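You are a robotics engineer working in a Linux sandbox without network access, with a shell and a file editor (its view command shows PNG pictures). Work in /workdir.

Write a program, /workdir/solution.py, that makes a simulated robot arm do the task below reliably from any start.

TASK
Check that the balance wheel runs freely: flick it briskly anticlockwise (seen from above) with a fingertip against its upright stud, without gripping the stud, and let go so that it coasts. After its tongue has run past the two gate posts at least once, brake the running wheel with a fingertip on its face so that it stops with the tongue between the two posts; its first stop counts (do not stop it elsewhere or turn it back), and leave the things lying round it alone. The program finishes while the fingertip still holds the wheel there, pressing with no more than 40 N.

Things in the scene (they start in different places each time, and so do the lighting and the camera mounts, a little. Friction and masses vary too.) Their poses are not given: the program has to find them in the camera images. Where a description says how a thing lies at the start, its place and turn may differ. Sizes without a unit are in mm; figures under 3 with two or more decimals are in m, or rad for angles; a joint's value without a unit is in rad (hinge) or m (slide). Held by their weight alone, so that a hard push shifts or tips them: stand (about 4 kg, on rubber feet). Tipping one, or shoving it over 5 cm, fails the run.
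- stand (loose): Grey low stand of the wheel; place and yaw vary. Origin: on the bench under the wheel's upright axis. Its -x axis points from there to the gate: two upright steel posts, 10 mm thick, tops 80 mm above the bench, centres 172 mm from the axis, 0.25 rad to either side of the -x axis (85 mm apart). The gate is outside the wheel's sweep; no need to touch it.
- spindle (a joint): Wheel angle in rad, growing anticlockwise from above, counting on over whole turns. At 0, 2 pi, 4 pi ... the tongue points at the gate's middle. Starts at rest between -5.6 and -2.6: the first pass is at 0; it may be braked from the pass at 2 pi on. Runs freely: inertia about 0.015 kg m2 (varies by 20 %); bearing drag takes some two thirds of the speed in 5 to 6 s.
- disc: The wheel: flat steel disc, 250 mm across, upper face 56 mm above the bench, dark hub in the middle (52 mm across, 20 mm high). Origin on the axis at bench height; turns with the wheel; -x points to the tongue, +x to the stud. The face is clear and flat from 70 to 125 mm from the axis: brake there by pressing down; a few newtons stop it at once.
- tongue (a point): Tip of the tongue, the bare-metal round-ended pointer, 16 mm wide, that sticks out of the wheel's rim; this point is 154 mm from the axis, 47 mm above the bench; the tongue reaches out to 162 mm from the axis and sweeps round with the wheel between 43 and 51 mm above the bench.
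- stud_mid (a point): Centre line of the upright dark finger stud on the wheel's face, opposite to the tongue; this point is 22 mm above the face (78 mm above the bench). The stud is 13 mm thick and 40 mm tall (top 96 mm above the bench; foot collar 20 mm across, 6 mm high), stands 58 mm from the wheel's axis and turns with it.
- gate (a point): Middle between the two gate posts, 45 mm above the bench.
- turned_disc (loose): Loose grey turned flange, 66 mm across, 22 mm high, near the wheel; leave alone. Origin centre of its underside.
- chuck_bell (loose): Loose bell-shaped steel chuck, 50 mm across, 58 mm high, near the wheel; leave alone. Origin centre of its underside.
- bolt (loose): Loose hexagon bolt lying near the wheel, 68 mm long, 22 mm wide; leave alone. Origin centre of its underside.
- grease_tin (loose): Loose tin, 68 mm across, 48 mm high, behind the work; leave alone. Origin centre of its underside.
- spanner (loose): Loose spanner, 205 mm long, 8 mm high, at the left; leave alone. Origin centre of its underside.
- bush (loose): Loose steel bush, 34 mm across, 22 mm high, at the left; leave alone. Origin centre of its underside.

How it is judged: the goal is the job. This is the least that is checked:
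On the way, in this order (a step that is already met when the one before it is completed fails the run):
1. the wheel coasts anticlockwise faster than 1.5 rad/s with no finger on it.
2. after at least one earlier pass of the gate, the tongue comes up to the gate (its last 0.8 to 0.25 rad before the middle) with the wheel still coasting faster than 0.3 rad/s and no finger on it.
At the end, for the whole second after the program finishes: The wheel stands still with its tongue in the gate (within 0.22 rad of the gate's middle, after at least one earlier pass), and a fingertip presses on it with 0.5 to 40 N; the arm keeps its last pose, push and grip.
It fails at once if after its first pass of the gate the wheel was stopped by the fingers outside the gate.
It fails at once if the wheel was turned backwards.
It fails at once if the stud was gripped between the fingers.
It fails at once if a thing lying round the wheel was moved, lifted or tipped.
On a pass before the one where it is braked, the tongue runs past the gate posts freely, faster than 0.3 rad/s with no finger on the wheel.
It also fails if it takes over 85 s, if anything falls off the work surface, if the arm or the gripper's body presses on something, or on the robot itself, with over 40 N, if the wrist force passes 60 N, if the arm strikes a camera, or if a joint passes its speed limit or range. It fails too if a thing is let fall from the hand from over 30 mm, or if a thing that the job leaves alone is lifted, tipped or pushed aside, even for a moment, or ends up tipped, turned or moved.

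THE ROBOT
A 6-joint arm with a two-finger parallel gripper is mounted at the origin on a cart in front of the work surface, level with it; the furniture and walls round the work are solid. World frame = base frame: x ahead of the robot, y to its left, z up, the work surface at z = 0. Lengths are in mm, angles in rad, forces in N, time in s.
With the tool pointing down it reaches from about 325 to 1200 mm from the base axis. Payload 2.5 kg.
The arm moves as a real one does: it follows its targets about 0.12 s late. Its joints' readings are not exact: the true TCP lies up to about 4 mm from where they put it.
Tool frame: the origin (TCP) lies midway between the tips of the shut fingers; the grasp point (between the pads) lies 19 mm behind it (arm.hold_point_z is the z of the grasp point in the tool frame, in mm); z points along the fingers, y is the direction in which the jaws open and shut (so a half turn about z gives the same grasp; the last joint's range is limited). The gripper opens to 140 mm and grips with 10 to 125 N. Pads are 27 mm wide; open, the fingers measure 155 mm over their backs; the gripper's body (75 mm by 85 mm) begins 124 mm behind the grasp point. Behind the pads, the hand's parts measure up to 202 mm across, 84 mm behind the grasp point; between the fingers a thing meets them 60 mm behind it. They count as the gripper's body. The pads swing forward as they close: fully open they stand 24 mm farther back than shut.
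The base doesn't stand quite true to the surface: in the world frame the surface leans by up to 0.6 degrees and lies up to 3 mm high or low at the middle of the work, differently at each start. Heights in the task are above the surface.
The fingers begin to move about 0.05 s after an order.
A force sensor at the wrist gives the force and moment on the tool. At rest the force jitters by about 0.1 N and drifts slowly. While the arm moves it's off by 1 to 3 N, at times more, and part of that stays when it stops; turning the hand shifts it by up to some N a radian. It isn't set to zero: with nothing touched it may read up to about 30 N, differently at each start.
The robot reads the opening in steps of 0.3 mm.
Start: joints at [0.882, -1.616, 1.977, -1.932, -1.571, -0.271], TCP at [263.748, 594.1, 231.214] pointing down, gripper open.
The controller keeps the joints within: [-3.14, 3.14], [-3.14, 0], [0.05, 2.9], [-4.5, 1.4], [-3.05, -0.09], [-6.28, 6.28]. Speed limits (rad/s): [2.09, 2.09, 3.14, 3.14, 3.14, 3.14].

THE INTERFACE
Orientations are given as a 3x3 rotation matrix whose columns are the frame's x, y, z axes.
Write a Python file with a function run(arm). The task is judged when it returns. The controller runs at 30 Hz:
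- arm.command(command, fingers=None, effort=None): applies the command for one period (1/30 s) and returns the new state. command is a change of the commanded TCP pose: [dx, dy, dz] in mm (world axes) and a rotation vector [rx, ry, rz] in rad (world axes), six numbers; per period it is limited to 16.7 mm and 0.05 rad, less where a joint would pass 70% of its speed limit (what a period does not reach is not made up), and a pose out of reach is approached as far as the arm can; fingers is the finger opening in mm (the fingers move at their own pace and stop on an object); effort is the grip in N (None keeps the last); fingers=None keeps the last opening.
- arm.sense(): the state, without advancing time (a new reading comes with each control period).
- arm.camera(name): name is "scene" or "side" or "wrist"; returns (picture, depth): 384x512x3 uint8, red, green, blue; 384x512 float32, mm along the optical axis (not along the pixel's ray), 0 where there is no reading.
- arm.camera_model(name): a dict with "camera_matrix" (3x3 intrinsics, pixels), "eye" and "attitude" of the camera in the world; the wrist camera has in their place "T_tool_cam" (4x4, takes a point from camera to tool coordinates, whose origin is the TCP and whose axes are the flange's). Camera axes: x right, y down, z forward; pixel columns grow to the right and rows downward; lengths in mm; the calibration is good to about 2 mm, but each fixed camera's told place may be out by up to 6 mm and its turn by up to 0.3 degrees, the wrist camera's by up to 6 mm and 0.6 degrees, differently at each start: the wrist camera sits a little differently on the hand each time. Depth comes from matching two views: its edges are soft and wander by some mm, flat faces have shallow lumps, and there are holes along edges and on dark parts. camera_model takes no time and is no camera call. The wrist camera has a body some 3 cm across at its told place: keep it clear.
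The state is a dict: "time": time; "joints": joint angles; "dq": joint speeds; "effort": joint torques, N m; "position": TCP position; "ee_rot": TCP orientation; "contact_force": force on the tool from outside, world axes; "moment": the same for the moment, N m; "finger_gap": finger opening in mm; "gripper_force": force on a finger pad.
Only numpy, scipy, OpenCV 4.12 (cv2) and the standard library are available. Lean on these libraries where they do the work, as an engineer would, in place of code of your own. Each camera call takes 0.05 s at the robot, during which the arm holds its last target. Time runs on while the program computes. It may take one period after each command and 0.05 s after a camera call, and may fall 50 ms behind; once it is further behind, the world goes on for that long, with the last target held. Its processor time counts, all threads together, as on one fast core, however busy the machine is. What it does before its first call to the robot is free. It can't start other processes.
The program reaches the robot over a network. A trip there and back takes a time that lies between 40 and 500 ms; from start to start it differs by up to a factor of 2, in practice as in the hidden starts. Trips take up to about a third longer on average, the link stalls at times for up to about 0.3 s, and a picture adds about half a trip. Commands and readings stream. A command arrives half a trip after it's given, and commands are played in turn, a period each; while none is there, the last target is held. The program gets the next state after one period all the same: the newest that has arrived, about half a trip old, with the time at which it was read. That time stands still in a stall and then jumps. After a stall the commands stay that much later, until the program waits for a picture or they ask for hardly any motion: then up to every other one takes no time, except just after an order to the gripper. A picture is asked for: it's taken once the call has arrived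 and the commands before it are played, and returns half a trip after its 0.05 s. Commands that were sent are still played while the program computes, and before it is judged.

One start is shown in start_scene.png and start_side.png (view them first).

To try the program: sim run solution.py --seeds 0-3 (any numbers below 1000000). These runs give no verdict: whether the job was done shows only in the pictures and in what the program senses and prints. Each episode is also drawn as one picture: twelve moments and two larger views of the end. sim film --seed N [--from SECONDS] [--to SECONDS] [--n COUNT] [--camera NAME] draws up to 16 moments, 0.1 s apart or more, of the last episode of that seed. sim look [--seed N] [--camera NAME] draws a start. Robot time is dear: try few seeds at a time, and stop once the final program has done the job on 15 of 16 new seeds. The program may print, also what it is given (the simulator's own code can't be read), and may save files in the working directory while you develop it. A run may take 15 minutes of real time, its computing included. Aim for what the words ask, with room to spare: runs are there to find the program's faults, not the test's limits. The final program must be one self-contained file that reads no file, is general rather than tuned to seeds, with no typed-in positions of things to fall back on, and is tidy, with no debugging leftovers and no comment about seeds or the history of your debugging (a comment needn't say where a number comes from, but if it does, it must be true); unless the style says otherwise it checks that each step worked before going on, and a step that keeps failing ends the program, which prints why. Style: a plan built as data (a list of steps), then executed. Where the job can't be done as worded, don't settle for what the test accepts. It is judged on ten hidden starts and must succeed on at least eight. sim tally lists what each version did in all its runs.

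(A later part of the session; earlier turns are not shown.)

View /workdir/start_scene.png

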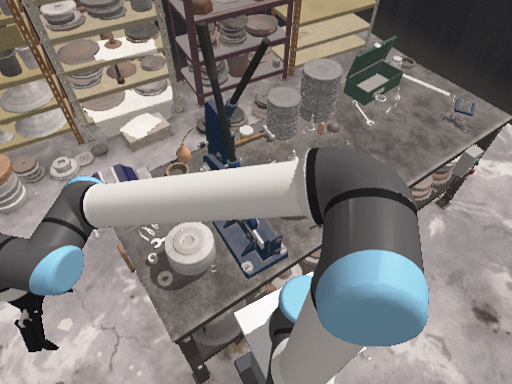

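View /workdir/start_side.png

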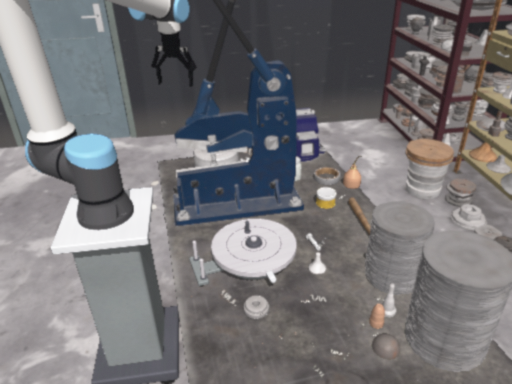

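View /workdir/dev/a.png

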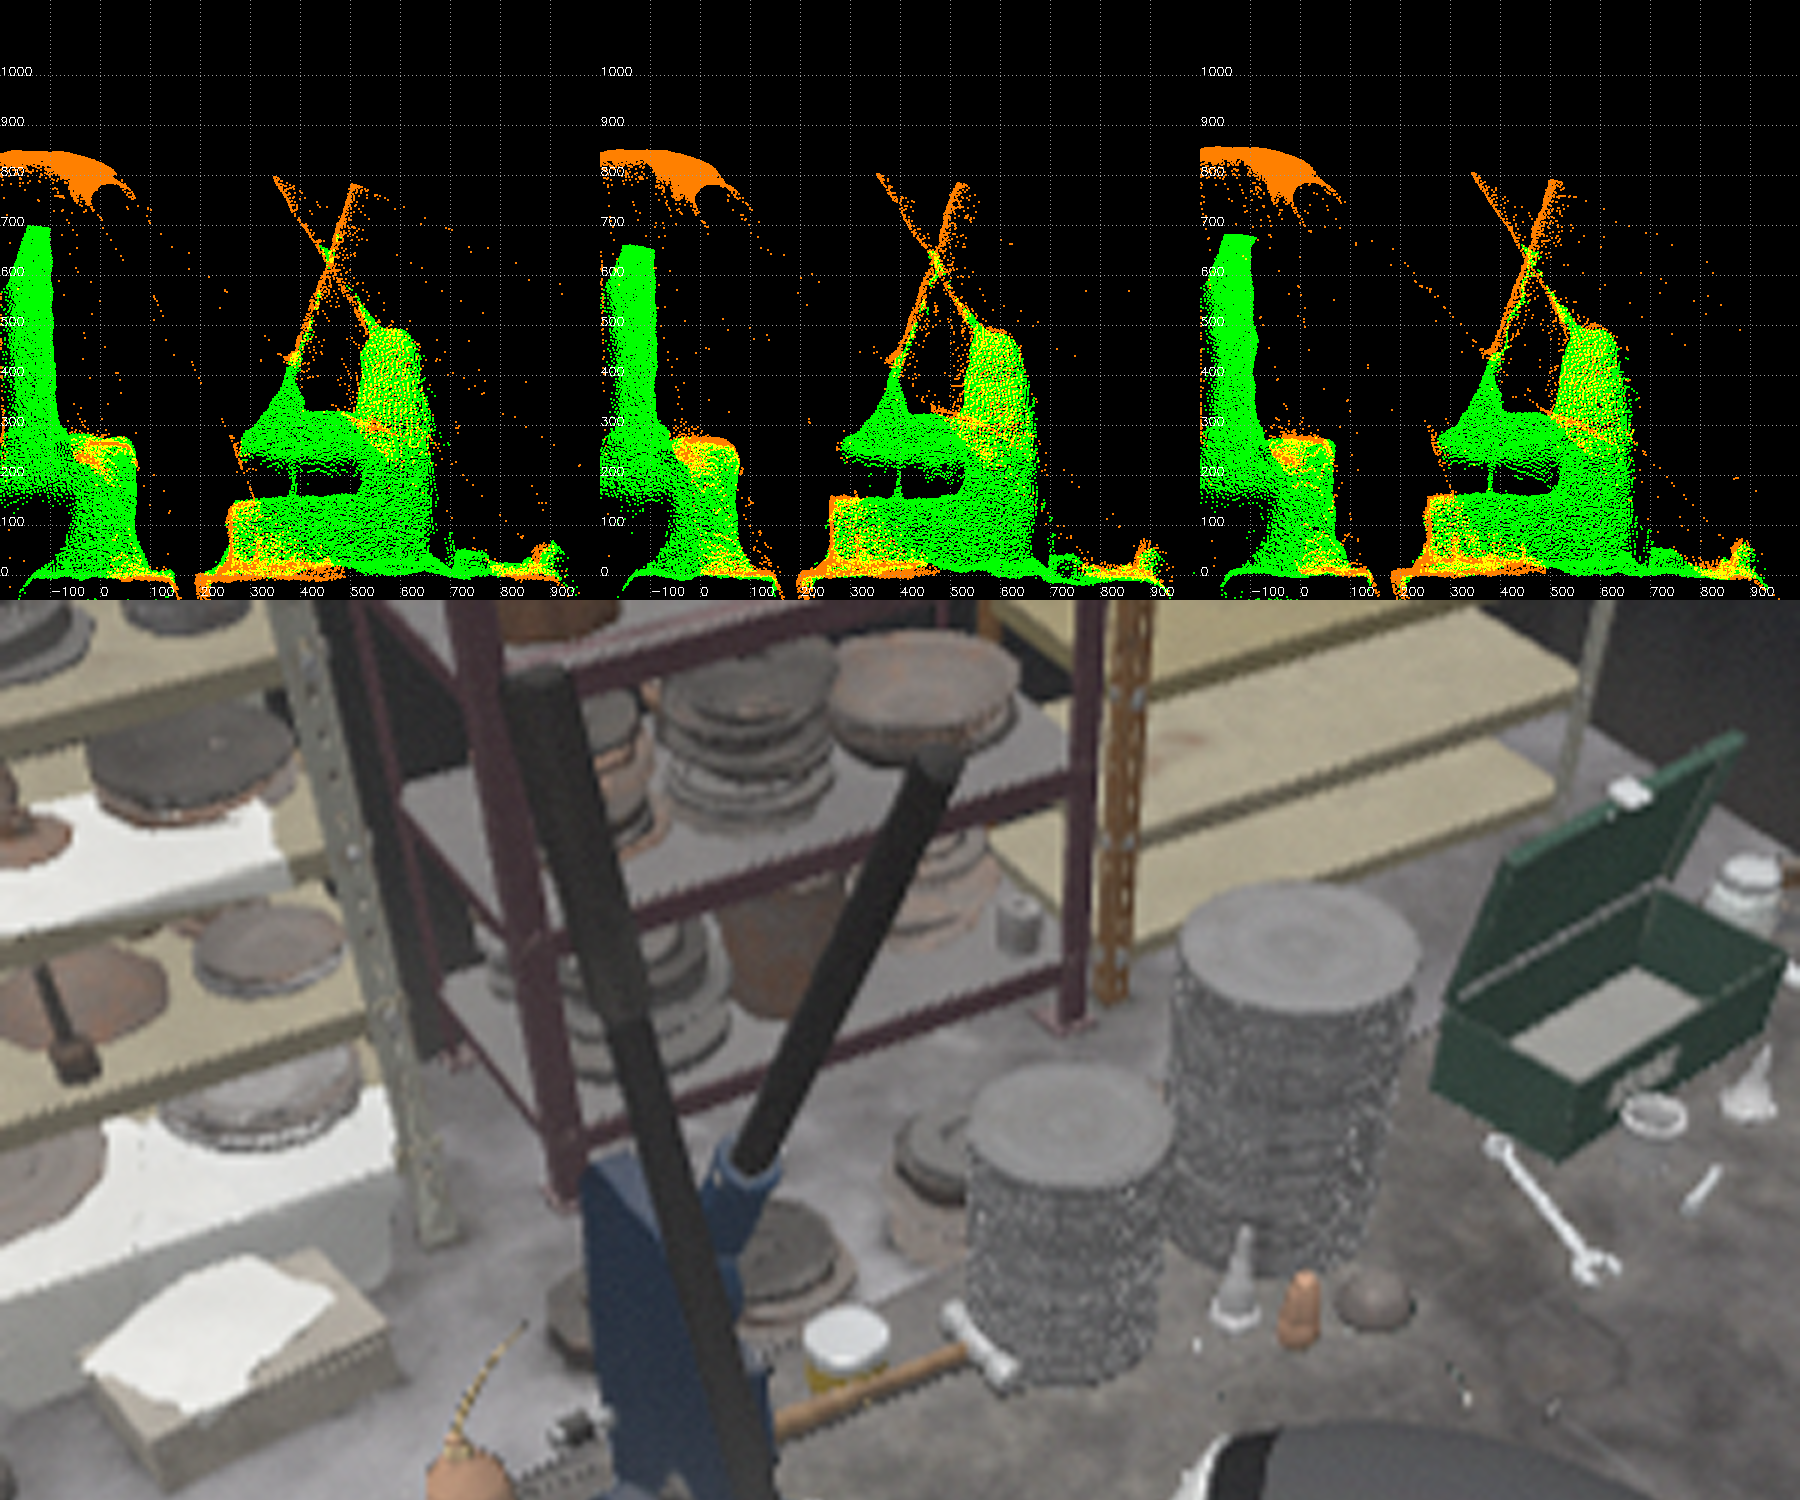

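```bash
cd /workdir; cat > dev/ex.py <<'E'
import numpy as np, pickle, time, cv2
def cloud(dep,K,R,t):
    v,u=np.mgrid[:384,:512]
    p=np.stack([(u-K[0,2])/K[0,0]*dep,(v-K[1,2])/K[1,1]*dep,dep],-1)
    return p@R.T+t
def run(arm):
    D={'log':[],'views':[]}
    im,dep=arm.camera('side');m=arm.camera_model('side')
    P=cloud(dep,m['camera_matrix'],m['attitude'],m['eye'])[dep>0]
    G=np.zeros((300,300),np.float32)
    P=P[(abs(P[:,2]-56)<15)]
    i=((P[:,0])/8).astype(int);j=((P[:,1]+1200)/8).astype(int);k=(i>=0)&(i<300)&(j>=0)&(j<300)
    G[i[k],j[k]]=1
    r=np.hypot(*np.mgrid[-20:21,-20:21])*8
    ker=np.where(r<125,1,np.where(r<160,-1,0)).astype(np.float32)/(r<125).sum()
    S=cv2.filter2D(G,-1,ker);a,b=np.unravel_index(S.argmax(),S.shape)
    c=np.array([a*8+4,b*8-1196.]);print(c,S.max())
    s=arm.sense()
    cur=np.r_[s['position'],np.arctan2(s['ee_rot'][1,0],s['ee_rot'][0,0])]
    def step(p,**k):
        nonlocal cur
        d=p-cur;cur=p.copy()
        s=arm.command([*d[:3],0,0,d[3]],**k);D['log'].append((cur.copy(),s));return s
    def path(f,T):
        n=int(T*30)
        for i in range(1,n+1):
            step(f(0.5-0.5*np.cos(np.pi*i/n)))
    def line(p,v=250):
        a=cur.copy();p=np.array(p,float)
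        path(lambda u:a+(p-a)*u,max(np.linalg.norm((p-a)[:3])/v,abs(p[3]-a[3])/0.9,.4))
    def hold(n):
        for i in range(n): s=step(cur)
        return s
    def view():
        s=hold(15);print(cur.round(1),s['position'].round(2),s['joints'].round(2),s['time'])
        D['views'].append((s,)+arm.camera('wrist')+(arm.camera_model('wrist'),)+arm.camera('side'))
    step(cur,fingers=0,effort=40)
    a0=np.arctan2(cur[1],cur[0]);a1=np.arctan2(c[1],c[0])-0.25
    line([400*np.cos(a0),400*np.sin(a0),920,a0])
    path(lambda u:np.array([400*np.cos(a0+(a1-a0)*u),400*np.sin(a0+(a1-a0)*u),920,a0+(a1-a0)*u]),3.2)
    line([c[0]-20,c[1],200,0]);view()
    line([c[0]+20,c[1],200,-np.pi]);view()
    line([c[0],c[1]+20,200,-np.pi/2]);view()
    line([c[0]+100,c[1],130,-np.pi])
    line([c[0]+100,c[1],72,-np.pi]);view()
    f0=hold(5)['contact_force']
    for i in range(200):
        s=step(cur+[0,0,-.2,0])
        if s['contact_force'][2]-f0[2]>4:break
    s=hold(20);print('touch',cur,s['position'],s['contact_force']-f0)
    for i in range(3):
        step(cur+[0,0,.4,0]);s=hold(15);print(cur[2],s['position'],s['contact_force']-f0)
    line(cur+[0,0,5,0]);view()
    pickle.dump(D,open('/workdir/dev/ex_%d.pkl'%int(time.time()*1000),'wb'))
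E
sim run dev/ex.py --seeds 1
```

```text
seed 1: ran (27.16 s)
  peaks (forces smoothed over 0.04 s; joint_speed as a share of its limit): {'wrist_N': 20.99, 'joint_speed': 0.48}
  printed:
    [ 468. -268.] 0.893368
    [ 448. -268.  200.    0.] [ 448. -268.  200.] [-0.88 -1.83  2.21 -1.95 -1.57 -0.88] 9.675
    [ 488.  -268.   200.    -3.1] [ 488. -268.  200.] [-0.82 -1.76  2.16 -1.97 -1.57  2.32] 13.9083
    [ 468.  -248.   200.    -1.6] [ 468. -248.  200.] [-0.82 -1.82  2.2  -1.96 -1.57  0.75] 16.4167
    [ 568.  -268.    72.    -3.1] [ 567.99 -268.     71.99] [-0.72 -1.5   2.19 -2.25 -1.57  2.42] 19.325
    touch [ 568.         -268.           56.2          -3.14159265] [ 568.15424406 -268.67858549   57.01733892] [-9.45422513  1.39849689 19.02647819]
    56.599999999999774 [ 568.09830688 -268.45085604   57.1267037 ] [-5.90627082  0.68120891 12.21044066]
    56.99999999999977 [ 568.04750833 -268.20968358   57.23972089] [-2.4483029   0.30197274  5.61303345]
    57.39999999999977 [ 567.99764761 -267.99748924   57.40228745] [0.03126032 0.27260544 0.28616294]
    [ 568.  -268.    62.4   -3.1] [ 568.  -268.    62.4] [-0.72 -1.49  2.2  -2.27 -1.57  2.42] 25.5667
seed 1 drawn, picture: /workdir/pics/film_4_1.png
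1 run
```

```bash
cd /workdir; cat > dev/v3.py <<'E'
import pickle,glob,numpy as np,cv2
from ex import cloud
D=pickle.load(open(sorted(glob.glob('dev/ex_*.pkl'))[-1],'rb'))
cols=[]
for s,im,dep,m,si,sd in D['views']:
    T=m['T_tool_cam'];R=s['ee_rot']@T[:3,:3];t=s['position']+s['ee_rot']@T[:3,3]
    P=cloud(dep,m['camera_matrix'],R,t)
    z=cv2.applyColorMap(np.clip((P[...,2]+20)*2,0,255).astype(np.uint8),cv2.COLORMAP_JET); z[dep==0]=0
    cols.append(np.vstack([im[...,::-1],z,cv2.resize(si[120:312,130:386,::-1],(512,384),interpolation=2)]))
cv2.imwrite('dev/a.png',np.hstack([cols[i] for i in (0,1,2,4)]))
t=np.array([s['time'] for c,s in D['log']]);dt=np.diff(t)
print([(round(t[i],2),round(dt[i],3)) for i in range(len(dt)) if abs(dt[i]-1/30)>.02])
for c,s in D['log'][-165:-70]: print(round(s['time'],3),c[2].round(2),s['position'][2].round(2),s['contact_force'].round(1),s['finger_gap'],s['gripper_force'])
E
python3 dev/v3.py
```

View /workdir/dev/a.png

View /workdir/pics/film_4_1.png

```text
[(np.float64(9.68), np.float64(0.3)), (np.float64(13.91), np.float64(0.308)), (np.float64(16.42), np.float64(0.308)), (np.float64(19.32), np.float64(0.308))]
20.1 70.0 71.01 [ 1.1 -5.1 -4.1] 0.0 0.0
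20.133 69.8 70.81 [ 1.  -5.1 -3.8] 0.0 0.0
20.167 69.6 70.62 [ 1.1 -5.  -4. ] 0.0 0.0
20.2 69.4 70.42 [ 1.1 -4.9 -3.7] 0.0 0.0
20.233 69.2 70.22 [ 1.1 -4.9 -3.9] 0.0 0.0
20.267 69.0 70.02 [ 1.3 -5.  -4. ] 0.0 0.0
20.3 68.8 69.82 [ 1.1 -5.1 -4.2] 0.0 0.0
20.333 68.6 69.62 [ 1.1 -5.1 -4.2] 0.0 0.0
20.367 68.4 69.42 [ 1.2 -5.2 -4.1] 0.0 0.0
20.4 68.2 69.22 [ 1.1 -5.1 -4.1] 0.0 0.0
20.433 68.0 69.02 [ 1.3 -4.9 -4.3] 0.0 0.0
20.467 67.8 68.82 [ 1.3 -5.2 -4.2] 0.0 0.0
20.5 67.6 68.62 [ 1.3 -5.1 -4.1] 0.0 0.0
20.533 67.4 68.42 [ 1.3 -5.1 -3.8] 0.0 0.0
20.567 67.2 68.22 [ 1.3 -5.3 -3.9] 0.0 0.0
20.6 67.0 68.02 [ 1.1 -5.2 -3.9] 0.0 0.0
20.633 66.8 67.82 [ 1.3 -5.4 -3.8] 0.0 0.0
20.667 66.6 67.62 [ 1.3 -5.3 -3.8] 0.0 0.0
20.692 66.4 67.47 [ 1.2 -5.5 -3.7] 0.0 0.0
20.733 66.2 67.22 [ 1.2 -5.4 -3.5] 0.0 0.0
20.758 66.0 67.06 [ 1.1 -5.4 -3.6] 0.0 0.0
20.8 65.8 66.82 [ 1.2 -5.5 -3.7] 0.0 0.0
20.833 65.6 66.62 [ 1.1 -5.5 -3.6] 0.0 0.0
20.867 65.4 66.42 [ 1.1 -5.5 -3.9] 0.0 0.0
20.9 65.2 66.22 [ 1.1 -5.7 -4. ] 0.0 0.0
20.933 65.0 66.02 [ 1.2 -5.4 -3.9] 0.0 0.0
20.967 64.8 65.82 [ 1.2 -5.2 -3.8] 0.0 0.0
21.0 64.6 65.62 [ 1.2 -5.1 -3.7] 0.0 0.0
21.033 64.4 65.42 [ 1.2 -5.2 -3.9] 0.0 0.0
21.067 64.2 65.22 [ 1.2 -5.3 -3.7] 0.0 0.0
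21.1 64.0 65.02 [ 1.3 -5.3 -3.8] 0.0 0.0
21.133 63.8 64.82 [ 1.2 -5.2 -3.9] 0.0 0.0
21.167 63.6 64.62 [ 1.3 -5.3 -4. ] 0.0 0.0
21.2 63.4 64.42 [ 1.4 -5.2 -4.1] 0.0 0.0
21.225 63.2 64.27 [ 1.3 -5.4 -4.1] 0.0 0.0
21.267 63.0 64.02 [ 1.5 -5.1 -4. ] 0.0 0.0
21.3 62.8 63.82 [ 1.3 -5.1 -3.9] 0.0 0.0
21.333 62.6 63.62 [ 1.3 -5.  -3.8] 0.0 0.0
21.367 62.4 63.42 [ 1.3 -5.2 -3.8] 0.0 0.0
21.4 62.2 63.22 [ 1.2 -5.1 -3.8] 0.0 0.0
21.433 62.0 63.02 [ 1.2 -5.1 -3.7] 0.0 0.0
21.467 61.8 62.82 [ 1.2 -5.1 -3.7] 0.0 0.0
21.5 61.6 62.62 [ 1.  -5.  -3.7] 0.0 0.0
21.533 61.4 62.42 [ 1.1 -4.9 -3.6] 0.0 0.0
21.567 61.2 62.22 [ 1.2 -5.2 -3.7] 0.0 0.0
21.6 61.0 62.02 [ 1.2 -5.2 -3.8] 0.0 0.0
21.633 60.8 61.81 [ 1.4 -5.1 -3.7] 0.0 0.0
21.667 60.6 61.62 [ 1.2 -5.1 -3.6] 0.0 0.0
21.7 60.4 61.42 [ 1.2 -5.1 -3.6] 0.0 0.0
21.733 60.2 61.22 [ 1.2 -5.2 -3.5] 0.0 0.0
21.767 60.0 61.02 [ 1.3 -5.  -3.6] 0.0 0.0
21.8 59.8 60.82 [ 1.4 -4.9 -3.6] 0.0 0.0
21.833 59.6 60.62 [ 1.3 -4.9 -3.5] 0.0 0.0
21.867 59.4 60.42 [ 1.2 -5.1 -3.5] 0.0 0.0
21.9 59.2 60.22 [ 1.1 -5.  -3.6] 0.0 0.0
21.933 59.0 60.02 [ 1.1 -4.9 -3.8] 0.0 0.0
21.967 58.8 59.82 [ 1.  -5.  -3.9] 0.0 0.0
22.0 58.6 59.62 [ 1.1 -5.1 -3.9] 0.0 0.0
22.033 58.4 59.42 [ 1.1 -4.9 -4. ] 0.0 0.0
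22.067 58.2 59.22 [ 1.5 -5.  -3.8] 0.0 0.0
22.1 58.0 59.02 [ 1.3 -4.9 -3.8] 0.0 0.0
22.133 57.8 58.82 [ 1.3 -4.9 -4. ] 0.0 0.0
22.167 57.6 58.62 [ 1.3 -4.9 -3.8] 0.0 0.0
22.2 57.4 58.42 [ 1.2 -5.1 -3.7] 0.0 0.0
22.233 57.2 58.22 [ 1.4 -5.1 -3.9] 0.0 0.0
22.267 57.0 58.02 [ 1.5 -5.1 -3.8] 0.0 0.0
22.3 56.8 57.82 [ 1.3 -5.1 -3.7] 0.0 0.0
22.333 56.6 57.62 [ 1.2 -5.  -3.6] 0.0 0.0
22.367 56.4 57.42 [ 1.1 -5.  -3.7] 0.0 0.0
22.4 56.2 57.24 [-0.3 -4.2  1.3] 0.0 2.5398137929096265
22.433 56.2 57.18 [-2.6 -5.1  4.8] 0.0 4.257803746004356
22.467 56.2 57.12 [-4.4 -4.8  8.4] 0.0 5.9963979630265385
22.5 56.2 57.07 [-6.2 -4.6 11.7] 0.0 7.636391828418709
22.533 56.2 57.04 [-7.3 -4.3 13.5] 0.0 8.556286122766323
22.567 56.2 57.02 [-7.8 -4.1 14.4] 0.0 9.006766668171622
22.6 56.2 57.02 [-8.2 -3.9 14.9] 0.0 9.218630132381804
22.633 56.2 57.02 [-8.4 -4.1 15.1] 0.0 9.311233285116032
22.667 56.2 57.02 [-8.3 -4.2 14.9] 0.0 9.274872280075215
22.7 56.2 57.01 [-8.4 -4.1 15.1] 0.0 9.297850879956968
22.733 56.2 57.02 [-8.4 -4.1 15. ] 0.0 9.303634726675227
22.767 56.2 57.02 [-8.3 -4.  15.1] 0.0 9.305173642351292
22.8 56.2 57.02 [-8.4 -4.  15. ] 0.0 9.305812126840465
22.833 56.2 57.01 [-8.4 -4.  15. ] 0.0 9.30215077009052
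22.867 56.2 57.02 [-8.3 -4.  15.1] 0.0 9.301879664417356
22.9 56.2 57.02 [-8.3 -4.  15.1] 0.0 9.30208481673617
22.933 56.2 57.02 [-8.3 -4.  15. ] 0.0 9.301299607031979
22.967 56.2 57.02 [-8.4 -4.  15. ] 0.0 9.298962823231705
23.0 56.2 57.02 [-8.4 -4.1 15. ] 0.0 9.300320756155998
23.033 56.2 57.02 [-8.4 -4.  15. ] 0.0 9.300407173577696
23.067 56.2 57.02 [-8.3 -3.9 15. ] 0.0 9.30300084874034
23.1 56.6 57.02 [-8.4 -4.  15.1] 0.0 9.301309546572156
23.133 56.6 57.02 [-8.3 -4.  15.1] 0.0 9.300057007349096
23.167 56.6 57.03 [-8.1 -4.2 14.6] 0.0 9.067034609033726
23.2 56.6 57.07 [-6.9 -4.2 11.8] 0.0 7.655428812140599
23.233 56.6 57.1 [-5.8 -4.3 10. ] 0.0 6.742317135503981
```

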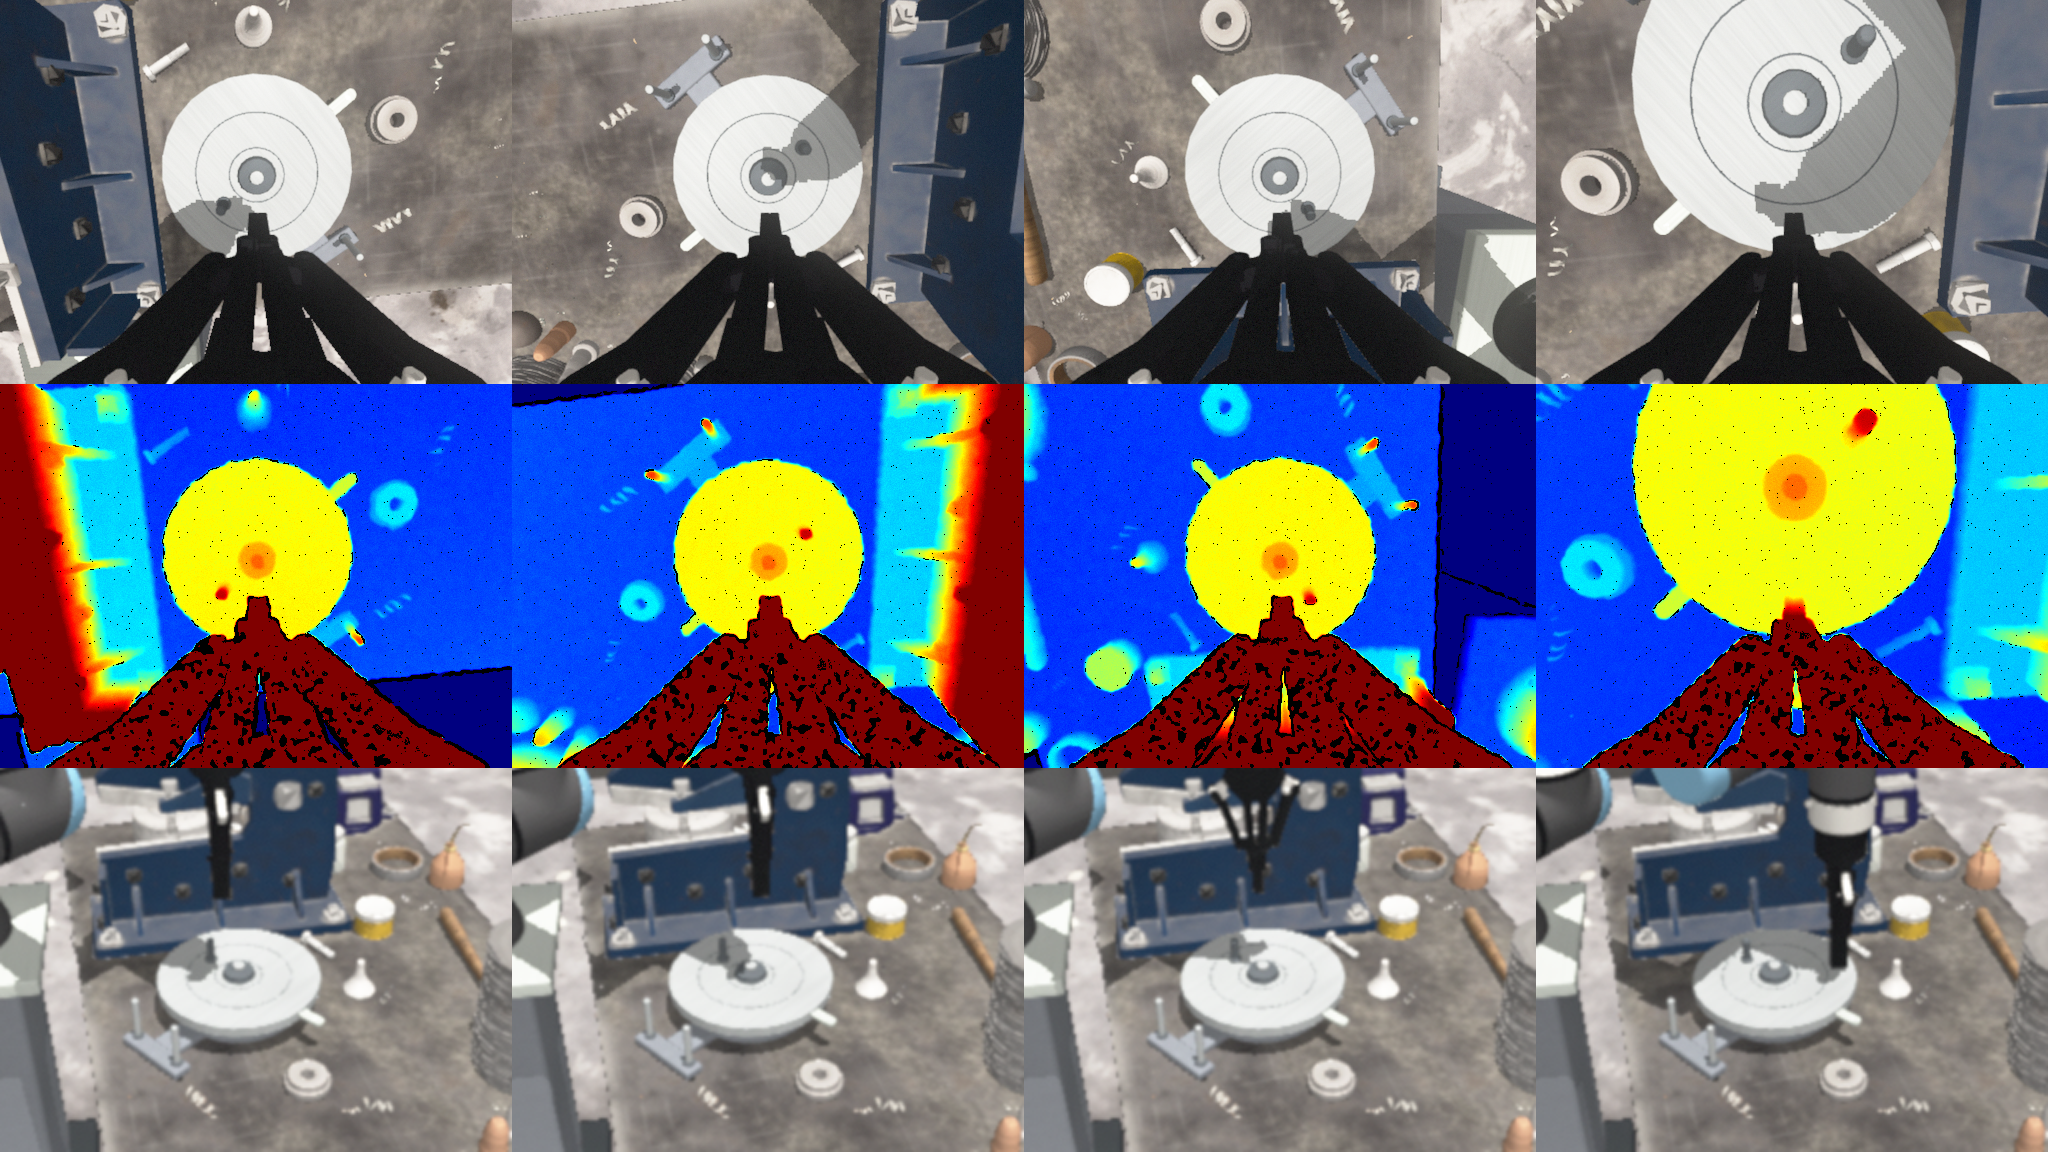

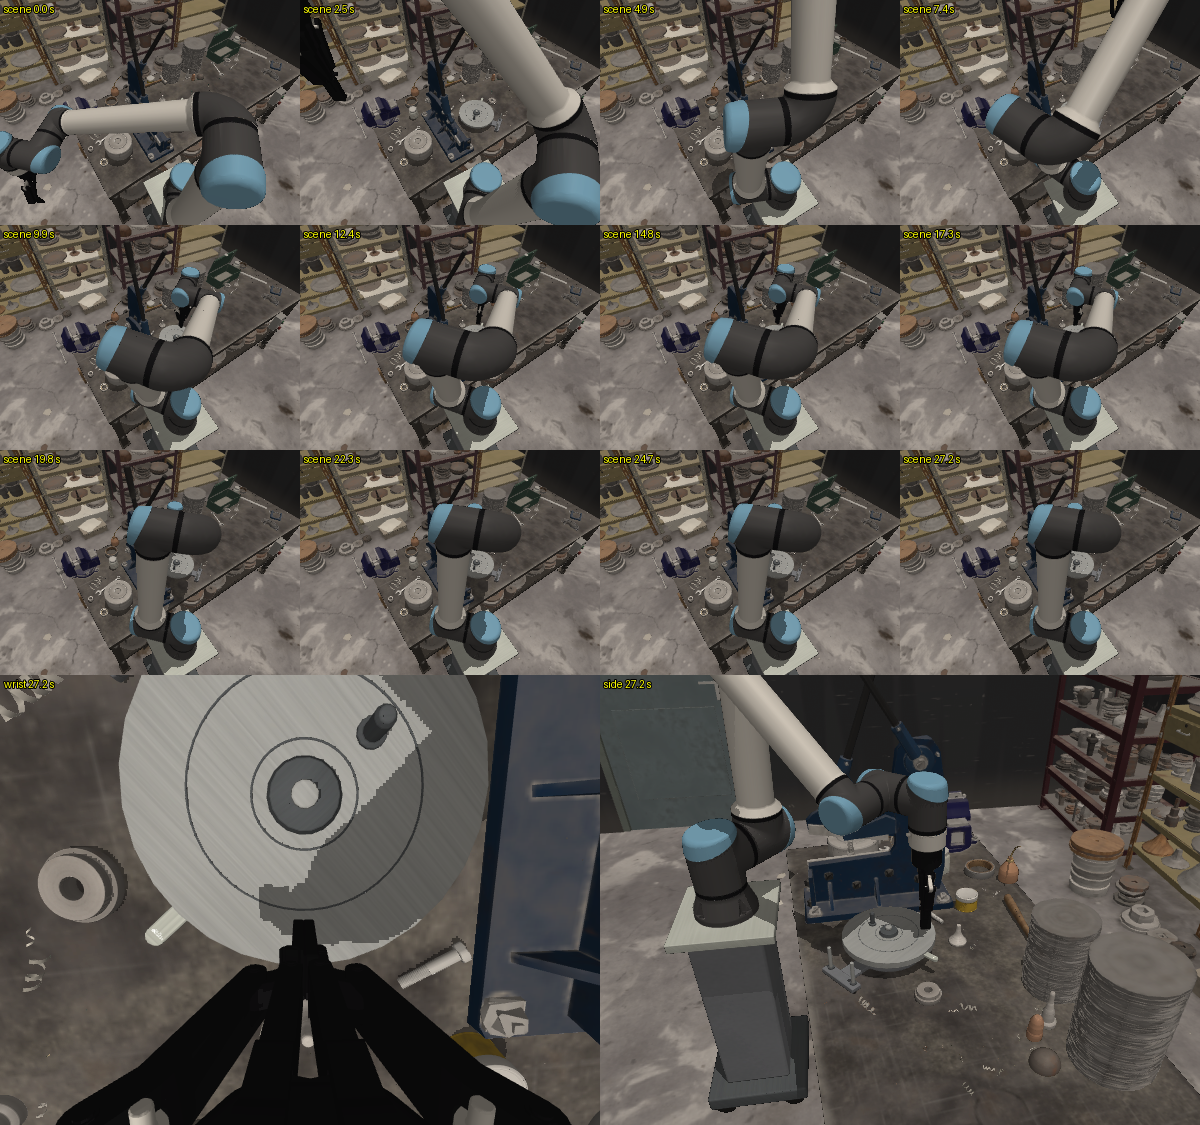

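```bash
cd /workdir; cat > solution.py <<'E'
"""Flick the balance wheel, let it coast, and brake it with its tongue in the gate.

The hand points down with shut fingers throughout, so a pose is (x, y, z, yaw), yaw being the
heading of the tool's x axis (the camera's side). The wheel's "phase" is the angle of its tongue
past the gate's middle. Lengths are in mm, angles in rad, forces in N, times in s.
"""
import cv2
import numpy as np
from scipy.optimize import least_squares

TURN = 2 * np.pi

# Robot and link
PERIOD = 1 / 30
ARM_LAG = 0.12
CAMERA_TIME = 0.05
LONGEST_STALL = 0.3
FINGER_THICKNESS = 7.5
TIME_LIMIT = 85.0

# Wheel and gate
DISC_RADIUS = 125.0
FACE_HEIGHT = 56.0
STUD_ORBIT = 58.0
STUD_RADIUS = 6.5
POST_ORBIT = 172.0
POST_ANGLE = 0.25
GATE_TOLERANCE = 0.22
DRAG_RATE = 0.2            # nominal share of the speed lost per second

# Travel; heights other than CROSS_HEIGHT are above the wheel's face
CROSS_RADIUS = 400.0
CROSS_HEIGHT = 920.0
SURVEY_HEIGHT = 145.0
CLEAR_HEIGHT = 58.0

# Flick
FLICK_HEIGHT = 16.0
FLICK_GAP = 6.0            # between finger and stud before the stroke
FLICK_LEAD = 0.55          # how far the stud stands before the middle of the stroke
FLICK_SPEED = 280.0
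MIN_COAST_SPEED = 1.5

# Brake
BRAKE_ORBIT = 100.0
HOVER_GAP = 2.5
PRESS_DEPTH = 0.8
PRESS_PERIODS = 3
PRESS_TIME = 0.11          # from the start of the press to the wheel's stop, without lags
HOLD_FORCE = 12.0
STIFFNESS = 17.0           # of the fingertip on the face, N/mm
SLOWEST_PASS = 0.7         # a later pass is awaited only if it will be at least this fast


class StepFailed(Exception):
    """A step did not work; the plan says where to take it up again."""


def wrap(angle):
    return (angle + np.pi) % TURN - np.pi


def unit(angle):
    return np.array([np.cos(angle), np.sin(angle)])


def heading(xy):
    return np.arctan2(xy[..., 1], xy[..., 0])


# ---------------------------------------------------------------- robot

class Robot:
    """The arm, with its commanded pose, a clock that runs through stalls, and the link's delay."""

    def __init__(self, arm):
        self.arm = arm
        self.state = arm.sense()
        self.pose = self.measured_pose(0.0)
        self.now = self.state["time"]
        self.picture_times = []

    def measured_pose(self, near_yaw):
        yaw = heading(self.state["ee_rot"][:2, 0])
        return np.r_[self.state["position"], near_yaw + wrap(yaw - near_yaw)]

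    @property
    def picture_time(self):
        return float(np.median(self.picture_times[-15:]))

    @property
    def trip(self):
        return (self.picture_time - CAMERA_TIME) / 1.5

    @property
    def lag(self):
        return ARM_LAG + self.trip

    def step(self, pose, **gripper):
        pose = np.array(pose, float)
        dx, dy, dz, dyaw = pose - self.pose
        self.state = self.arm.command([dx, dy, dz, 0, 0, dyaw], **gripper)
        self.pose = pose
        self.now = max(self.now + PERIOD, self.state["time"])

    def hold(self, seconds):
        for _ in range(round(seconds / PERIOD)):
            self.step(self.pose)

    def follow(self, path, seconds, abort=None):
        """Run along path(0..1), easing in and out. Returns False if abort() cut it short."""
        n = max(int(np.ceil(seconds / PERIOD)), 4)
        u = (np.arange(n) + 0.5) / n
        progress = np.cumsum(np.sin(np.pi / 2 * np.minimum(1, np.minimum(u, 1 - u) / 0.3)))
        for share in progress / progress[-1]:
            self.step(path(share))
            if abort and abort():
                return False
        return True

    def move(self, goal, speed=250.0, abort=None):
        start, change = self.pose, np.array(goal, float) - self.pose
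        seconds = max(np.linalg.norm(change[:3]) / speed, abs(change[3]) / 1.1, 0.35)
        return self.follow(lambda u: start + u * change, seconds, abort)

    def move_z(self, z, speed=250.0, abort=None):
        return self.move([*self.pose[:2], z, self.pose[3]], speed, abort)

    def settle(self):
        """Wait until the arm rests at its commanded pose."""
        for _ in range(round(2.0 / PERIOD)):
            self.step(self.pose)
            error = self.measured_pose(self.pose[3]) - self.pose
            if (np.linalg.norm(error[:3]) < 0.3 and abs(error[3]) < 0.003
                    and np.abs(self.state["dq"]).max() < 0.006):
                return
        raise StepFailed(f"the arm did not reach its target (off by {error.round(2)})")

    def mean_force(self, periods=6):
        readings = []
        for _ in range(periods):
            self.step(self.pose)
            readings.append(self.state["contact_force"])
        return np.mean(readings, axis=0)

    def look(self, name):
        """World points seen by a camera, and the time of the picture (None if the link stalled)."""
        asked = self.now
        _, depth = self.arm.camera(name)
        self.state = self.arm.sense()
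        self.now = self.state["time"]
        self.picture_times.append(self.now - asked)
        on_time = abs(self.now - asked - self.picture_time) < 0.03 + 0.25 * self.picture_time
        taken = self.now - CAMERA_TIME - self.trip / 2
        return world_points(depth, self.arm.camera_model(name), self.state), taken if on_time else None


# ---------------------------------------------------------------- vision

def world_points(depth, model, state):
    if "T_tool_cam" in model:
        mount = np.asarray(model["T_tool_cam"])
        attitude = state["ee_rot"] @ mount[:3, :3]
        eye = state["position"] + state["ee_rot"] @ mount[:3, 3]
    else:
        attitude, eye = model["attitude"], model["eye"]
    rows, cols = np.nonzero(depth)
    z = depth[rows, cols]
    unproject = attitude @ np.linalg.inv(model["camera_matrix"])
    return (unproject @ np.array([cols * z, rows * z, z])).T + eye


def find_disc(points):
    """Rough centre of the one free-standing disc of the wheel's size and height."""
    cell, reach = 8.0, 1200.0
    level = points[np.abs(points[:, 2] - FACE_HEIGHT) < 15]
    edges = np.arange(-reach, reach + cell, cell)
    filled = (np.histogram2d(level[:, 0], level[:, 1], [edges, edges])[0] > 0).astype(np.float32)
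    radius = np.hypot(*np.mgrid[-20:21, -20:21]) * cell
    inside = radius < DISC_RADIUS
    pattern = np.where(inside, 1.0, -1.0) * (radius < DISC_RADIUS + 35) / inside.sum()
    score = cv2.filter2D(filled, -1, pattern)
    if score.max() < 0.5:
        raise StepFailed("no wheel in the side camera's picture")
    return edges[list(np.unravel_index(score.argmax(), score.shape))] + cell / 2


class Face:
    """Plane and centre of the wheel's face in one wrist camera view."""

    def __init__(self, points, guess):
        self.centre = np.array(guess, float)
        points = points[(np.hypot(*(points[:, :2] - guess).T) < DISC_RADIUS + 40)
                        & (np.abs(points[:, 2] - FACE_HEIGHT) < 25)]
        if len(points) < 5000:
            raise StepFailed("the wheel's face is not in view")
        self.plane = np.array([0, 0, np.median(points[:, 2])])
        sample = points[::10]
        for band in (8, 4, 2.5):
            flat = sample[np.abs(self.polar(sample)[2]) < band]
            self.plane = np.linalg.lstsq(np.c_[flat[:, :2], np.ones(len(flat))], flat[:, 2], rcond=None)[0]
        flat = points[np.abs(self.polar(points)[2]) < 3]
        for band in (25, 5):
            self.fit_rim(flat, band)

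    def fit_rim(self, flat, band, sectors=120):
        radius, angle, _ = self.polar(flat)
        reach = np.zeros(sectors)
        np.maximum.at(reach, ((angle + np.pi) / TURN * sectors).astype(int) % sectors, radius)
        rim = self.centre + (reach * unit((np.arange(sectors) + 0.5) / sectors * TURN - np.pi)).T
        rim = rim[np.abs(reach - DISC_RADIUS) < band]
        if len(rim) < sectors / 3:
            raise StepFailed("too little of the wheel's rim is in view")
        fit = least_squares(lambda p: np.hypot(*(rim - p[:2]).T) - p[2],
                            [*self.centre, DISC_RADIUS], loss="cauchy")
        self.centre = fit.x[:2]

    @property
    def height(self):
        return float(self.plane @ [*self.centre, 1])

    def polar(self, points):
        """Distance from the axis, world heading, and height above the face."""
        offset = points[:, :2] - self.centre
        return np.hypot(*offset.T), heading(offset), points[:, 2] - points[:, :2] @ self.plane[:2] - self.plane[2]

    def headings(self, points, orbit, low, high):
        """Headings of the points near a circle round the axis, from low to high above the face."""
        points = points[np.abs(points[:, 2] - self.height - (low + high) / 2) < (high - low) / 2 + 5]
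        radius, angle, height = self.polar(points)
        return angle[(np.abs(radius - orbit) < 11) & (height > low) & (height < high)]

    def stud_headings(self, points):
        return self.headings(points, STUD_ORBIT, 24, 46)

    def post_headings(self, points):
        return self.headings(points, POST_ORBIT, 9, 30)


def find_uprights(angles, offsets, width, least):
    """Heading h at which there are at least `least` points at each of h + offsets, or None."""
    grid = np.linspace(-np.pi, np.pi, 360, endpoint=False)
    counts = np.histogram(angles, 360, (-np.pi, np.pi))[0]
    filled = np.flatnonzero(counts)
    support = np.min([(np.abs(wrap(grid[:, None] + offset - grid[filled])) < width / 2) @ counts[filled]
                      for offset in offsets], axis=0)
    if support.max() < least:
        return None
    best = grid[support.argmax()]
    for _ in range(2):
        errors = [wrap(angles - best - offset) for offset in offsets]
        best += np.mean([error[np.abs(error) < width].mean() for error in errors])
    return float(best)


def find_stud(angles):
    return find_uprights(angles, [0.0], 0.22, 25)


def find_gate(angles):
    return find_uprights(angles, [-POST_ANGLE, POST_ANGLE], 0.07, 12)


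# ---------------------------------------------------------------- the coasting wheel

class Coast:
    """Phase of the free wheel against time, fitted with viscous and dry drag."""

    def __init__(self, speed_guess):
        self.times, self.phases = [], []
        self.params = np.array([0.0, speed_guess, DRAG_RATE, 0.02])

    def curve(self, params, time):
        phase, speed, viscous, dry = params
        elapsed, bias = time - self.times[0], dry / viscous
        decay = np.exp(-viscous * elapsed)
        return (phase + (speed + bias) * (1 - decay) / viscous - bias * elapsed,
                (speed + bias) * decay - bias)

    def at(self, time):
        """Phase and speed."""
        return self.curve(self.params, time)

    def add(self, time, phase):
        if self.times:
            expected = self.at(time)[0]
            phase = expected + wrap(phase - expected)
        else:
            self.params[0] = phase
        self.times.append(time)
        self.phases.append(phase)
        if len(self.times) > 1:
            self.params = least_squares(self.residuals, self.params, loss="soft_l1", max_nfev=12,
                                        bounds=([-np.inf, -np.inf, 0.01, 0], np.inf)).x

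    def residuals(self, params):
        misfit = (self.curve(params, np.array(self.times))[0] - self.phases) / 0.03
        return np.r_[misfit, (params[2] - DRAG_RATE) / 0.06, (params[3] - 0.02) / 0.04]

    def count_turns_from(self, time, phase):
        """Shift by whole turns so that the curve runs through a known earlier phase."""
        shift = TURN * round((phase - self.at(time)[0]) / TURN)
        self.params[0] += shift
        self.phases = [p + shift for p in self.phases]

    def arrival(self, phase):
        """Time and speed at which a phase is reached; the speed is 0 if it never is."""
        times = self.times[0] + np.arange(-5, 30, 0.02)
        phases, speeds = self.at(times)
        running = speeds > 0
        if not running.any() or phases[running][-1] < phase:
            return np.inf, 0.0
        time = np.interp(phase, phases[running], times[running])
        return time, self.at(time)[1]


# ---------------------------------------------------------------- steps

class Job:
    """The steps of the job and what they have found out so far."""

    def __init__(self, arm):
        self.robot = Robot(arm)
        self.centre = None         # wheel's axis
        self.away = None           # heading away from tall things beside the wheel
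        self.face_z = None         # TCP height of the face
        self.gate = None           # heading of the gate from the axis
        self.stud = None           # heading of the resting stud
        self.flick_yaw = None
        self.hover = None          # pose just above the braking spot
        self.hover_face = None     # the face as seen from there
        self.release = None        # time and phase at the end of the flick
        self.first_pass = None     # phase of the first free pass of the gate
        self.stop_time = None      # when the tongue will be in the gate's middle
        self.force_zero = None

    def phase(self, stud):
        return wrap(stud + np.pi - self.gate)

    def rise(self):
        if self.robot.pose[2] < self.face_z + CLEAR_HEIGHT:
            self.robot.move_z(self.face_z + CLEAR_HEIGHT)

    def go_above(self, xy, yaw):
        self.rise()
        self.robot.move([*xy, self.face_z + CLEAR_HEIGHT, yaw])

    def pressing_force(self):
        return self.robot.mean_force()[2] - self.force_zero[2]

    def look_at_stud(self):
        points, taken = self.robot.look("wrist")
        return find_stud(self.hover_face.stud_headings(points)), taken

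    def resting_stud(self):
        """Heading of the stud if it stands still over several pictures, else None."""
        seen = [self.look_at_stud()[0] for _ in range(5)]
        seen = np.unwrap([stud for stud in seen if stud is not None])
        return float(seen.mean()) if len(seen) >= 3 and np.ptp(seen) < 0.05 else None

    def locate_wheel(self):
        """Find the wheel and its free side, and check that nothing reaches the crossing height."""
        robot = self.robot
        side, scene = robot.look("side")[0], robot.look("scene")[0]
        self.centre = find_disc(side)
        offset = side[side[:, 2] > 150, :2] - self.centre
        near = offset[np.hypot(*offset.T) < 300]
        self.away = heading(-near.mean(axis=0) if len(near) > 100 else self.centre)

        high = np.vstack([side, scene])
        high = high[high[:, 2] > CROSS_HEIGHT - 50, :2]
        first, last = sorted([heading(self.centre), heading(robot.pose)])
        in_way = (np.abs(np.hypot(*high.T) - CROSS_RADIUS) < 120) & (heading(high) > first) & (heading(high) < last)
        if in_way.sum() > 60:
            raise StepFailed("something stands too tall to cross over")

    def cross_over(self):
        """Shut the fingers and swing over the bench, high up and close to the base."""
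        robot = self.robot
        robot.step(robot.pose, fingers=0, effort=40)
        start, end = heading(robot.pose), heading(self.centre)
        end += 0.25 * np.sign(end - start)

        def arc(share):
            angle = start + share * (end - start)
            return [*CROSS_RADIUS * unit(angle), CROSS_HEIGHT, angle]

        robot.move(arc(0), speed=280)
        robot.follow(arc, abs(end - start) / 0.65)
        robot.settle()
        self.away = end + wrap(self.away - end)
        if robot.state["finger_gap"] > 2:
            raise StepFailed("the fingers did not shut")

    def survey(self):
        """View the wheel with the hand turned both ways, which cancels the camera's offset."""
        robot = self.robot
        faces, studs, posts = [], [], []
        for yaw in sorted(self.away + np.array([-1, 1]) * np.pi / 2, key=lambda y: abs(y - robot.pose[3])):
            robot.move([*(self.centre - 20 * unit(yaw)), FACE_HEIGHT + SURVEY_HEIGHT, yaw], speed=280)
            robot.settle()
            for _ in range(2):
                points = robot.look("wrist")[0]
                face = Face(points, self.centre)
                faces.append(face)
                studs.append(face.stud_headings(points))
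                posts.append(face.post_headings(points))
        self.stud, self.gate = find_stud(np.hstack(studs)), find_gate(np.hstack(posts))
        if self.stud is None or self.gate is None:
            raise StepFailed("the stud or the gate's posts were not seen")
        self.centre = np.mean([face.centre for face in faces], axis=0)
        self.face_z = np.mean([face.height for face in faces])
        print(f"wheel at {self.centre.round(1)}, gate heading {self.gate:.3f}, "
              f"tongue {-self.phase(self.stud) % TURN:.2f} rad before it")

    def aim_flick(self):
        """Choose the hand's yaw: a finger's back towards the stud, the camera on the free side."""
        self.flick_yaw = self.away + wrap(2 * (self.stud + FLICK_LEAD - self.away)) / 2

    def feel_face(self):
        """Touch the resting wheel at the braking spot to learn its height, and view it from there."""
        robot = self.robot
        yaw = self.away + np.copysign(np.pi / 2, self.flick_yaw - self.away)
        spot = self.centre - BRAKE_ORBIT * unit(yaw)
        self.go_above(spot, yaw)
        robot.move_z(self.face_z + 12, speed=100)
        robot.settle()
        zero = robot.mean_force()[2]
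        advance = 0.7 / robot.lag * PERIOD
        while (force := robot.state["contact_force"][2] - zero) < 2.5:
            if robot.pose[2] < self.face_z - 14:
                raise StepFailed("the face was not felt where it was seen")
            robot.step(robot.pose - [0, 0, advance, 0])
            zero += 0.05 * force
        robot.hold(robot.lag + 0.2)
        force = robot.mean_force()[2] - zero
        touch_z = robot.pose[2] + force / STIFFNESS
        robot.move_z(touch_z + HOVER_GAP)
        robot.settle()
        if force < 3 or abs(robot.mean_force()[2] - zero) > 2.5:
            raise StepFailed("the touch on the face was not clear")
        self.face_z, self.hover = touch_z, robot.pose
        self.hover_face = Face(robot.look("wrist")[0], self.centre)

    def await_rest(self):
        """Read the stud from the hover pose; a wheel that still turns is left to run down."""
        robot = self.robot
        if not np.allclose(robot.pose, self.hover):
            self.go_above(self.hover[:2], self.hover[3])
            robot.move(self.hover, speed=100)
            robot.settle()
        while (stud := self.resting_stud()) is None:
            if robot.now > TIME_LIMIT - 20:
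                raise StepFailed("the stud was not seen at rest")
        self.stud = stud

    def reach_behind_stud(self):
        robot = self.robot
        middle = self.stud + FLICK_LEAD
        across = STUD_ORBIT * (1 + np.cos(FLICK_LEAD)) / 2
        back = STUD_ORBIT * np.sin(FLICK_LEAD) + STUD_RADIUS + FINGER_THICKNESS + FLICK_GAP
        self.go_above(self.centre + across * unit(middle) - back * unit(middle + np.pi / 2), self.flick_yaw)
        robot.settle()
        zero = robot.mean_force()

        def touched():
            return np.linalg.norm(robot.state["contact_force"] - zero) > 7

        if not robot.move_z(self.face_z + FLICK_HEIGHT, speed=35, abort=touched):
            self.rise()
            raise StepFailed("the finger met something on its way down behind the stud")
        robot.settle()

    def flick(self):
        """Creep up to the stud, speed up along its tangent, then slow down and lift away."""
        robot = self.robot
        forward = np.r_[unit(self.stud + FLICK_LEAD + np.pi / 2), 0, 0]
        creep = 30.0
        speeds = np.r_[np.full(round(FLICK_GAP / creep / PERIOD), creep),
                       np.linspace(creep, FLICK_SPEED, 8), FLICK_SPEED]
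        for speed in speeds:
            robot.step(robot.pose + forward * speed * PERIOD)
        start = -(-self.phase(self.stud) % TURN)
        self.release = (robot.now + robot.lag, start + 2 * FLICK_LEAD)
        self.first_pass = 0.0 if self.release[1] < -0.6 else TURN
        for share in (0.7, 0.4, 0.15):
            robot.step(robot.pose + forward * share * FLICK_SPEED * PERIOD)
        self.go_above(self.hover[:2], self.hover[3])
        robot.move(self.hover, speed=110)
        robot.settle()

    def press_lead(self):
        return self.robot.lag + PRESS_TIME

    def choose_pass(self, coast):
        """Time and speed of the slowest pass, after a free one, that is sure to come."""
        phase = self.first_pass + TURN
        while (coast.arrival(phase + TURN)[1] > SLOWEST_PASS
               or coast.arrival(phase + 0.1)[0] < self.robot.now + self.press_lead()):
            phase += TURN
        return (phase, *coast.arrival(phase))

    def watch_coast(self):
        """Follow the stud until it is nearly time to brake."""
        robot = self.robot
        self.force_zero = robot.mean_force(3)
        coast = Coast(FLICK_SPEED / STUD_ORBIT * np.exp(-DRAG_RATE * (robot.now - self.release[0])))
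        last_seen = robot.now
        while robot.now < min(last_seen + 3, TIME_LIMIT - 5):
            stud, taken = self.look_at_stud()
            if stud is not None and taken is not None:
                coast.add(taken, self.phase(stud))
                last_seen = robot.now
            if len(coast.times) < 6:
                continue
            coast.count_turns_from(*self.release)
            phase, time, speed = self.choose_pass(coast)
            launch = coast.at(self.release[0])[1]
            if launch < MIN_COAST_SPEED or (speed < 0.4 and coast.at(robot.now)[1] < 0.8):
                raise StepFailed("the wheel is too slow to come round to the gate")
            spare = time - robot.now - self.press_lead()
            if speed >= 0.4 and spare < robot.picture_time + LONGEST_STALL:
                self.stop_time = time
                print(f"flicked to {launch:.1f} rad/s; braking at {speed:.2f} rad/s "
                      f"after {round((phase - self.first_pass) / TURN)} free pass(es)")
                return
        raise StepFailed("lost track of the stud")

    def brake(self):
        robot = self.robot
        robot.hold(self.stop_time - self.press_lead() - robot.now)
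        for _ in range(PRESS_PERIODS):
            robot.step(robot.pose - [0, 0, (HOVER_GAP + PRESS_DEPTH) / PRESS_PERIODS, 0])
        robot.hold(robot.lag + 0.2)

    def hold_firmly(self):
        force = self.pressing_force()
        if abs(force - HOLD_FORCE) > 5:
            self.robot.move_z(self.robot.pose[2] + np.clip((force - HOLD_FORCE) / STIFFNESS, -0.6, 0.6))
            self.robot.hold(self.robot.lag + 0.2)
            raise StepFailed(f"pressing with {force:.1f} N")

    def confirm(self):
        stud = self.resting_stud()
        if stud is None:
            raise StepFailed("the wheel was not seen at rest")
        if abs(self.phase(stud)) > GATE_TOLERANCE:
            raise StepFailed(f"the tongue stopped {self.phase(stud):+.2f} rad from the gate's middle")
        print(f"done: tongue {self.phase(stud):+.3f} rad from the gate's middle, "
              f"held with {self.pressing_force():.1f} N")


# ---------------------------------------------------------------- plan

# Each step, and the step to resume from if it fails (None: stop).
PLAN = [
    (Job.locate_wheel, Job.locate_wheel),
    (Job.cross_over, None),
    (Job.survey, Job.survey),
    (Job.aim_flick, None),
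    (Job.feel_face, Job.feel_face),
    (Job.await_rest, None),
    (Job.aim_flick, None),
    (Job.reach_behind_stud, Job.survey),
    (Job.flick, None),
    (Job.watch_coast, Job.await_rest),
    (Job.brake, None),
    (Job.hold_firmly, Job.hold_firmly),
    (Job.confirm, Job.confirm),
]
MAX_TRIES = 3


def run(arm):
    job = Job(arm)
    steps = [step for step, _ in PLAN]
    failures = [0] * len(PLAN)
    index = 0
    while index < len(PLAN):
        step, resume = PLAN[index]
        try:
            step(job)
            index += 1
        except StepFailed as why:
            failures[index] += 1
            print(f"{step.__name__} failed at {job.robot.now:.1f} s: {why}")
            if resume is None or failures[index] >= MAX_TRIES or job.robot.now > TIME_LIMIT - 15:
                print("giving up")
                return
            index = steps.index(resume)
E
cat > dev/t.py <<'E'
import sys,pickle,glob,time,numpy as np
sys.path.insert(0,'/workdir')
from solution import *
D=pickle.load(open(sorted(glob.glob('dev/ex_*.pkl'))[-1],'rb'))
for s,im,dep,m,si,sd in D['views']:
    t=time.process_time()
    P=world_points(dep,m,s);t1=time.process_time();f=Face(P,np.array([468.,-268]));t2=time.process_time()
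    a=f.stud_headings(P);st=find_stud(a);t3=time.process_time();b=f.post_headings(P)
    print(f.centre.round(1),round(f.height,1),f.plane[:2].round(4),len(a),st,len(b),find_gate(b),np.diff([t,t1,t2,t3]).round(3))
class A:
    def __init__(s,d):s.d=d
    def sense(s):return s.d['s']
    def camera(s,n):return s.d[n][:2]
    def camera_model(s,n):return s.d[n][2]
for f in sorted(glob.glob('dev/cap_*.pkl')):
    j=Job(A(pickle.load(open(f,'rb'))));j.locate_wheel();print(j.centre,j.away)
E
OMP_NUM_THREADS=1 python3 dev/t.py
cat > dev/tail.py <<'E'

# dev wrapper
import pickle, time as _t
_run=run
_C=[];_J=[]
_ci=Coast.__init__
def _i(self,*a): _ci(self,*a);_C.append(self)
Coast.__init__=_i
_ji=Job.__init__
def _i2(self,*a): _ji(self,*a);_J.append(self)
Job.__init__=_i2
class W:
    def __init__(s,a): s.a=a;s.log=[];s.pics=[]
    def sense(s): return s.a.sense()
    def camera_model(s,n): return s.a.camera_model(n)
    def camera(s,n):
        r=s.a.camera(n);s.pics.append((n,s.a.sense(),r[0],r[1]));return r
    def command(s,c,**k):
        r=s.a.command(c,**k);s.log.append((_J[0].robot.pose+[*c[:3],c[5]],r));return r
def run(arm):
    w=W(arm)
    try: _run(w)
    finally:
        j=_J[0]
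        w.camera('side')
        d={k:v for k,v in vars(j).items() if k not in('robot','hover_face')}
        d.update(log=w.log,pics=w.pics[:6]+w.pics[-12:],pt=j.robot.picture_times,trip=j.robot.trip,models={n:arm.camera_model(n) for n in('wrist','side')},coast=[vars(c) for c in _C],face=vars(j.hover_face) if j.hover_face else None)
        n='/workdir/dev/r_%d_%d.pkl'%(_t.time(),j.centre[0]*100);print(n)
        pickle.dump(d,open(n,'wb'))
E
```

```text
[ 463.5 -263.7] 59.9 [-0.0082 -0.0022] 109 2.2624178154595382 53 None [0.047 0.046 0.005]
[ 474.2 -273.4] 59.7 [-0.0019 -0.0063] 111 2.2992122016671925 158 -2.4803240051538027 [0.046 0.031 0.003]
[ 474.  -263.4] 59.9 [-0.0027 -0.0002] 95 2.2826615235102024 148 -2.4758576690711616 [0.009 0.027 0.002]
[ 473.3 -272.5] 58.5 [-0.0017 -0.006 ] 425 2.275656604805133 18 None [0.013 0.044 0.002]
[ 473.2 -272.5] 58.4 [-0.0016 -0.0056] 469 2.283011443443279 14 None [0.016 0.052 0.003]
[ 460. -300.] -1.8304693667125242
[ 468. -268.] -1.7702179597259706
[ 452. -300.] -1.833831531696545
```

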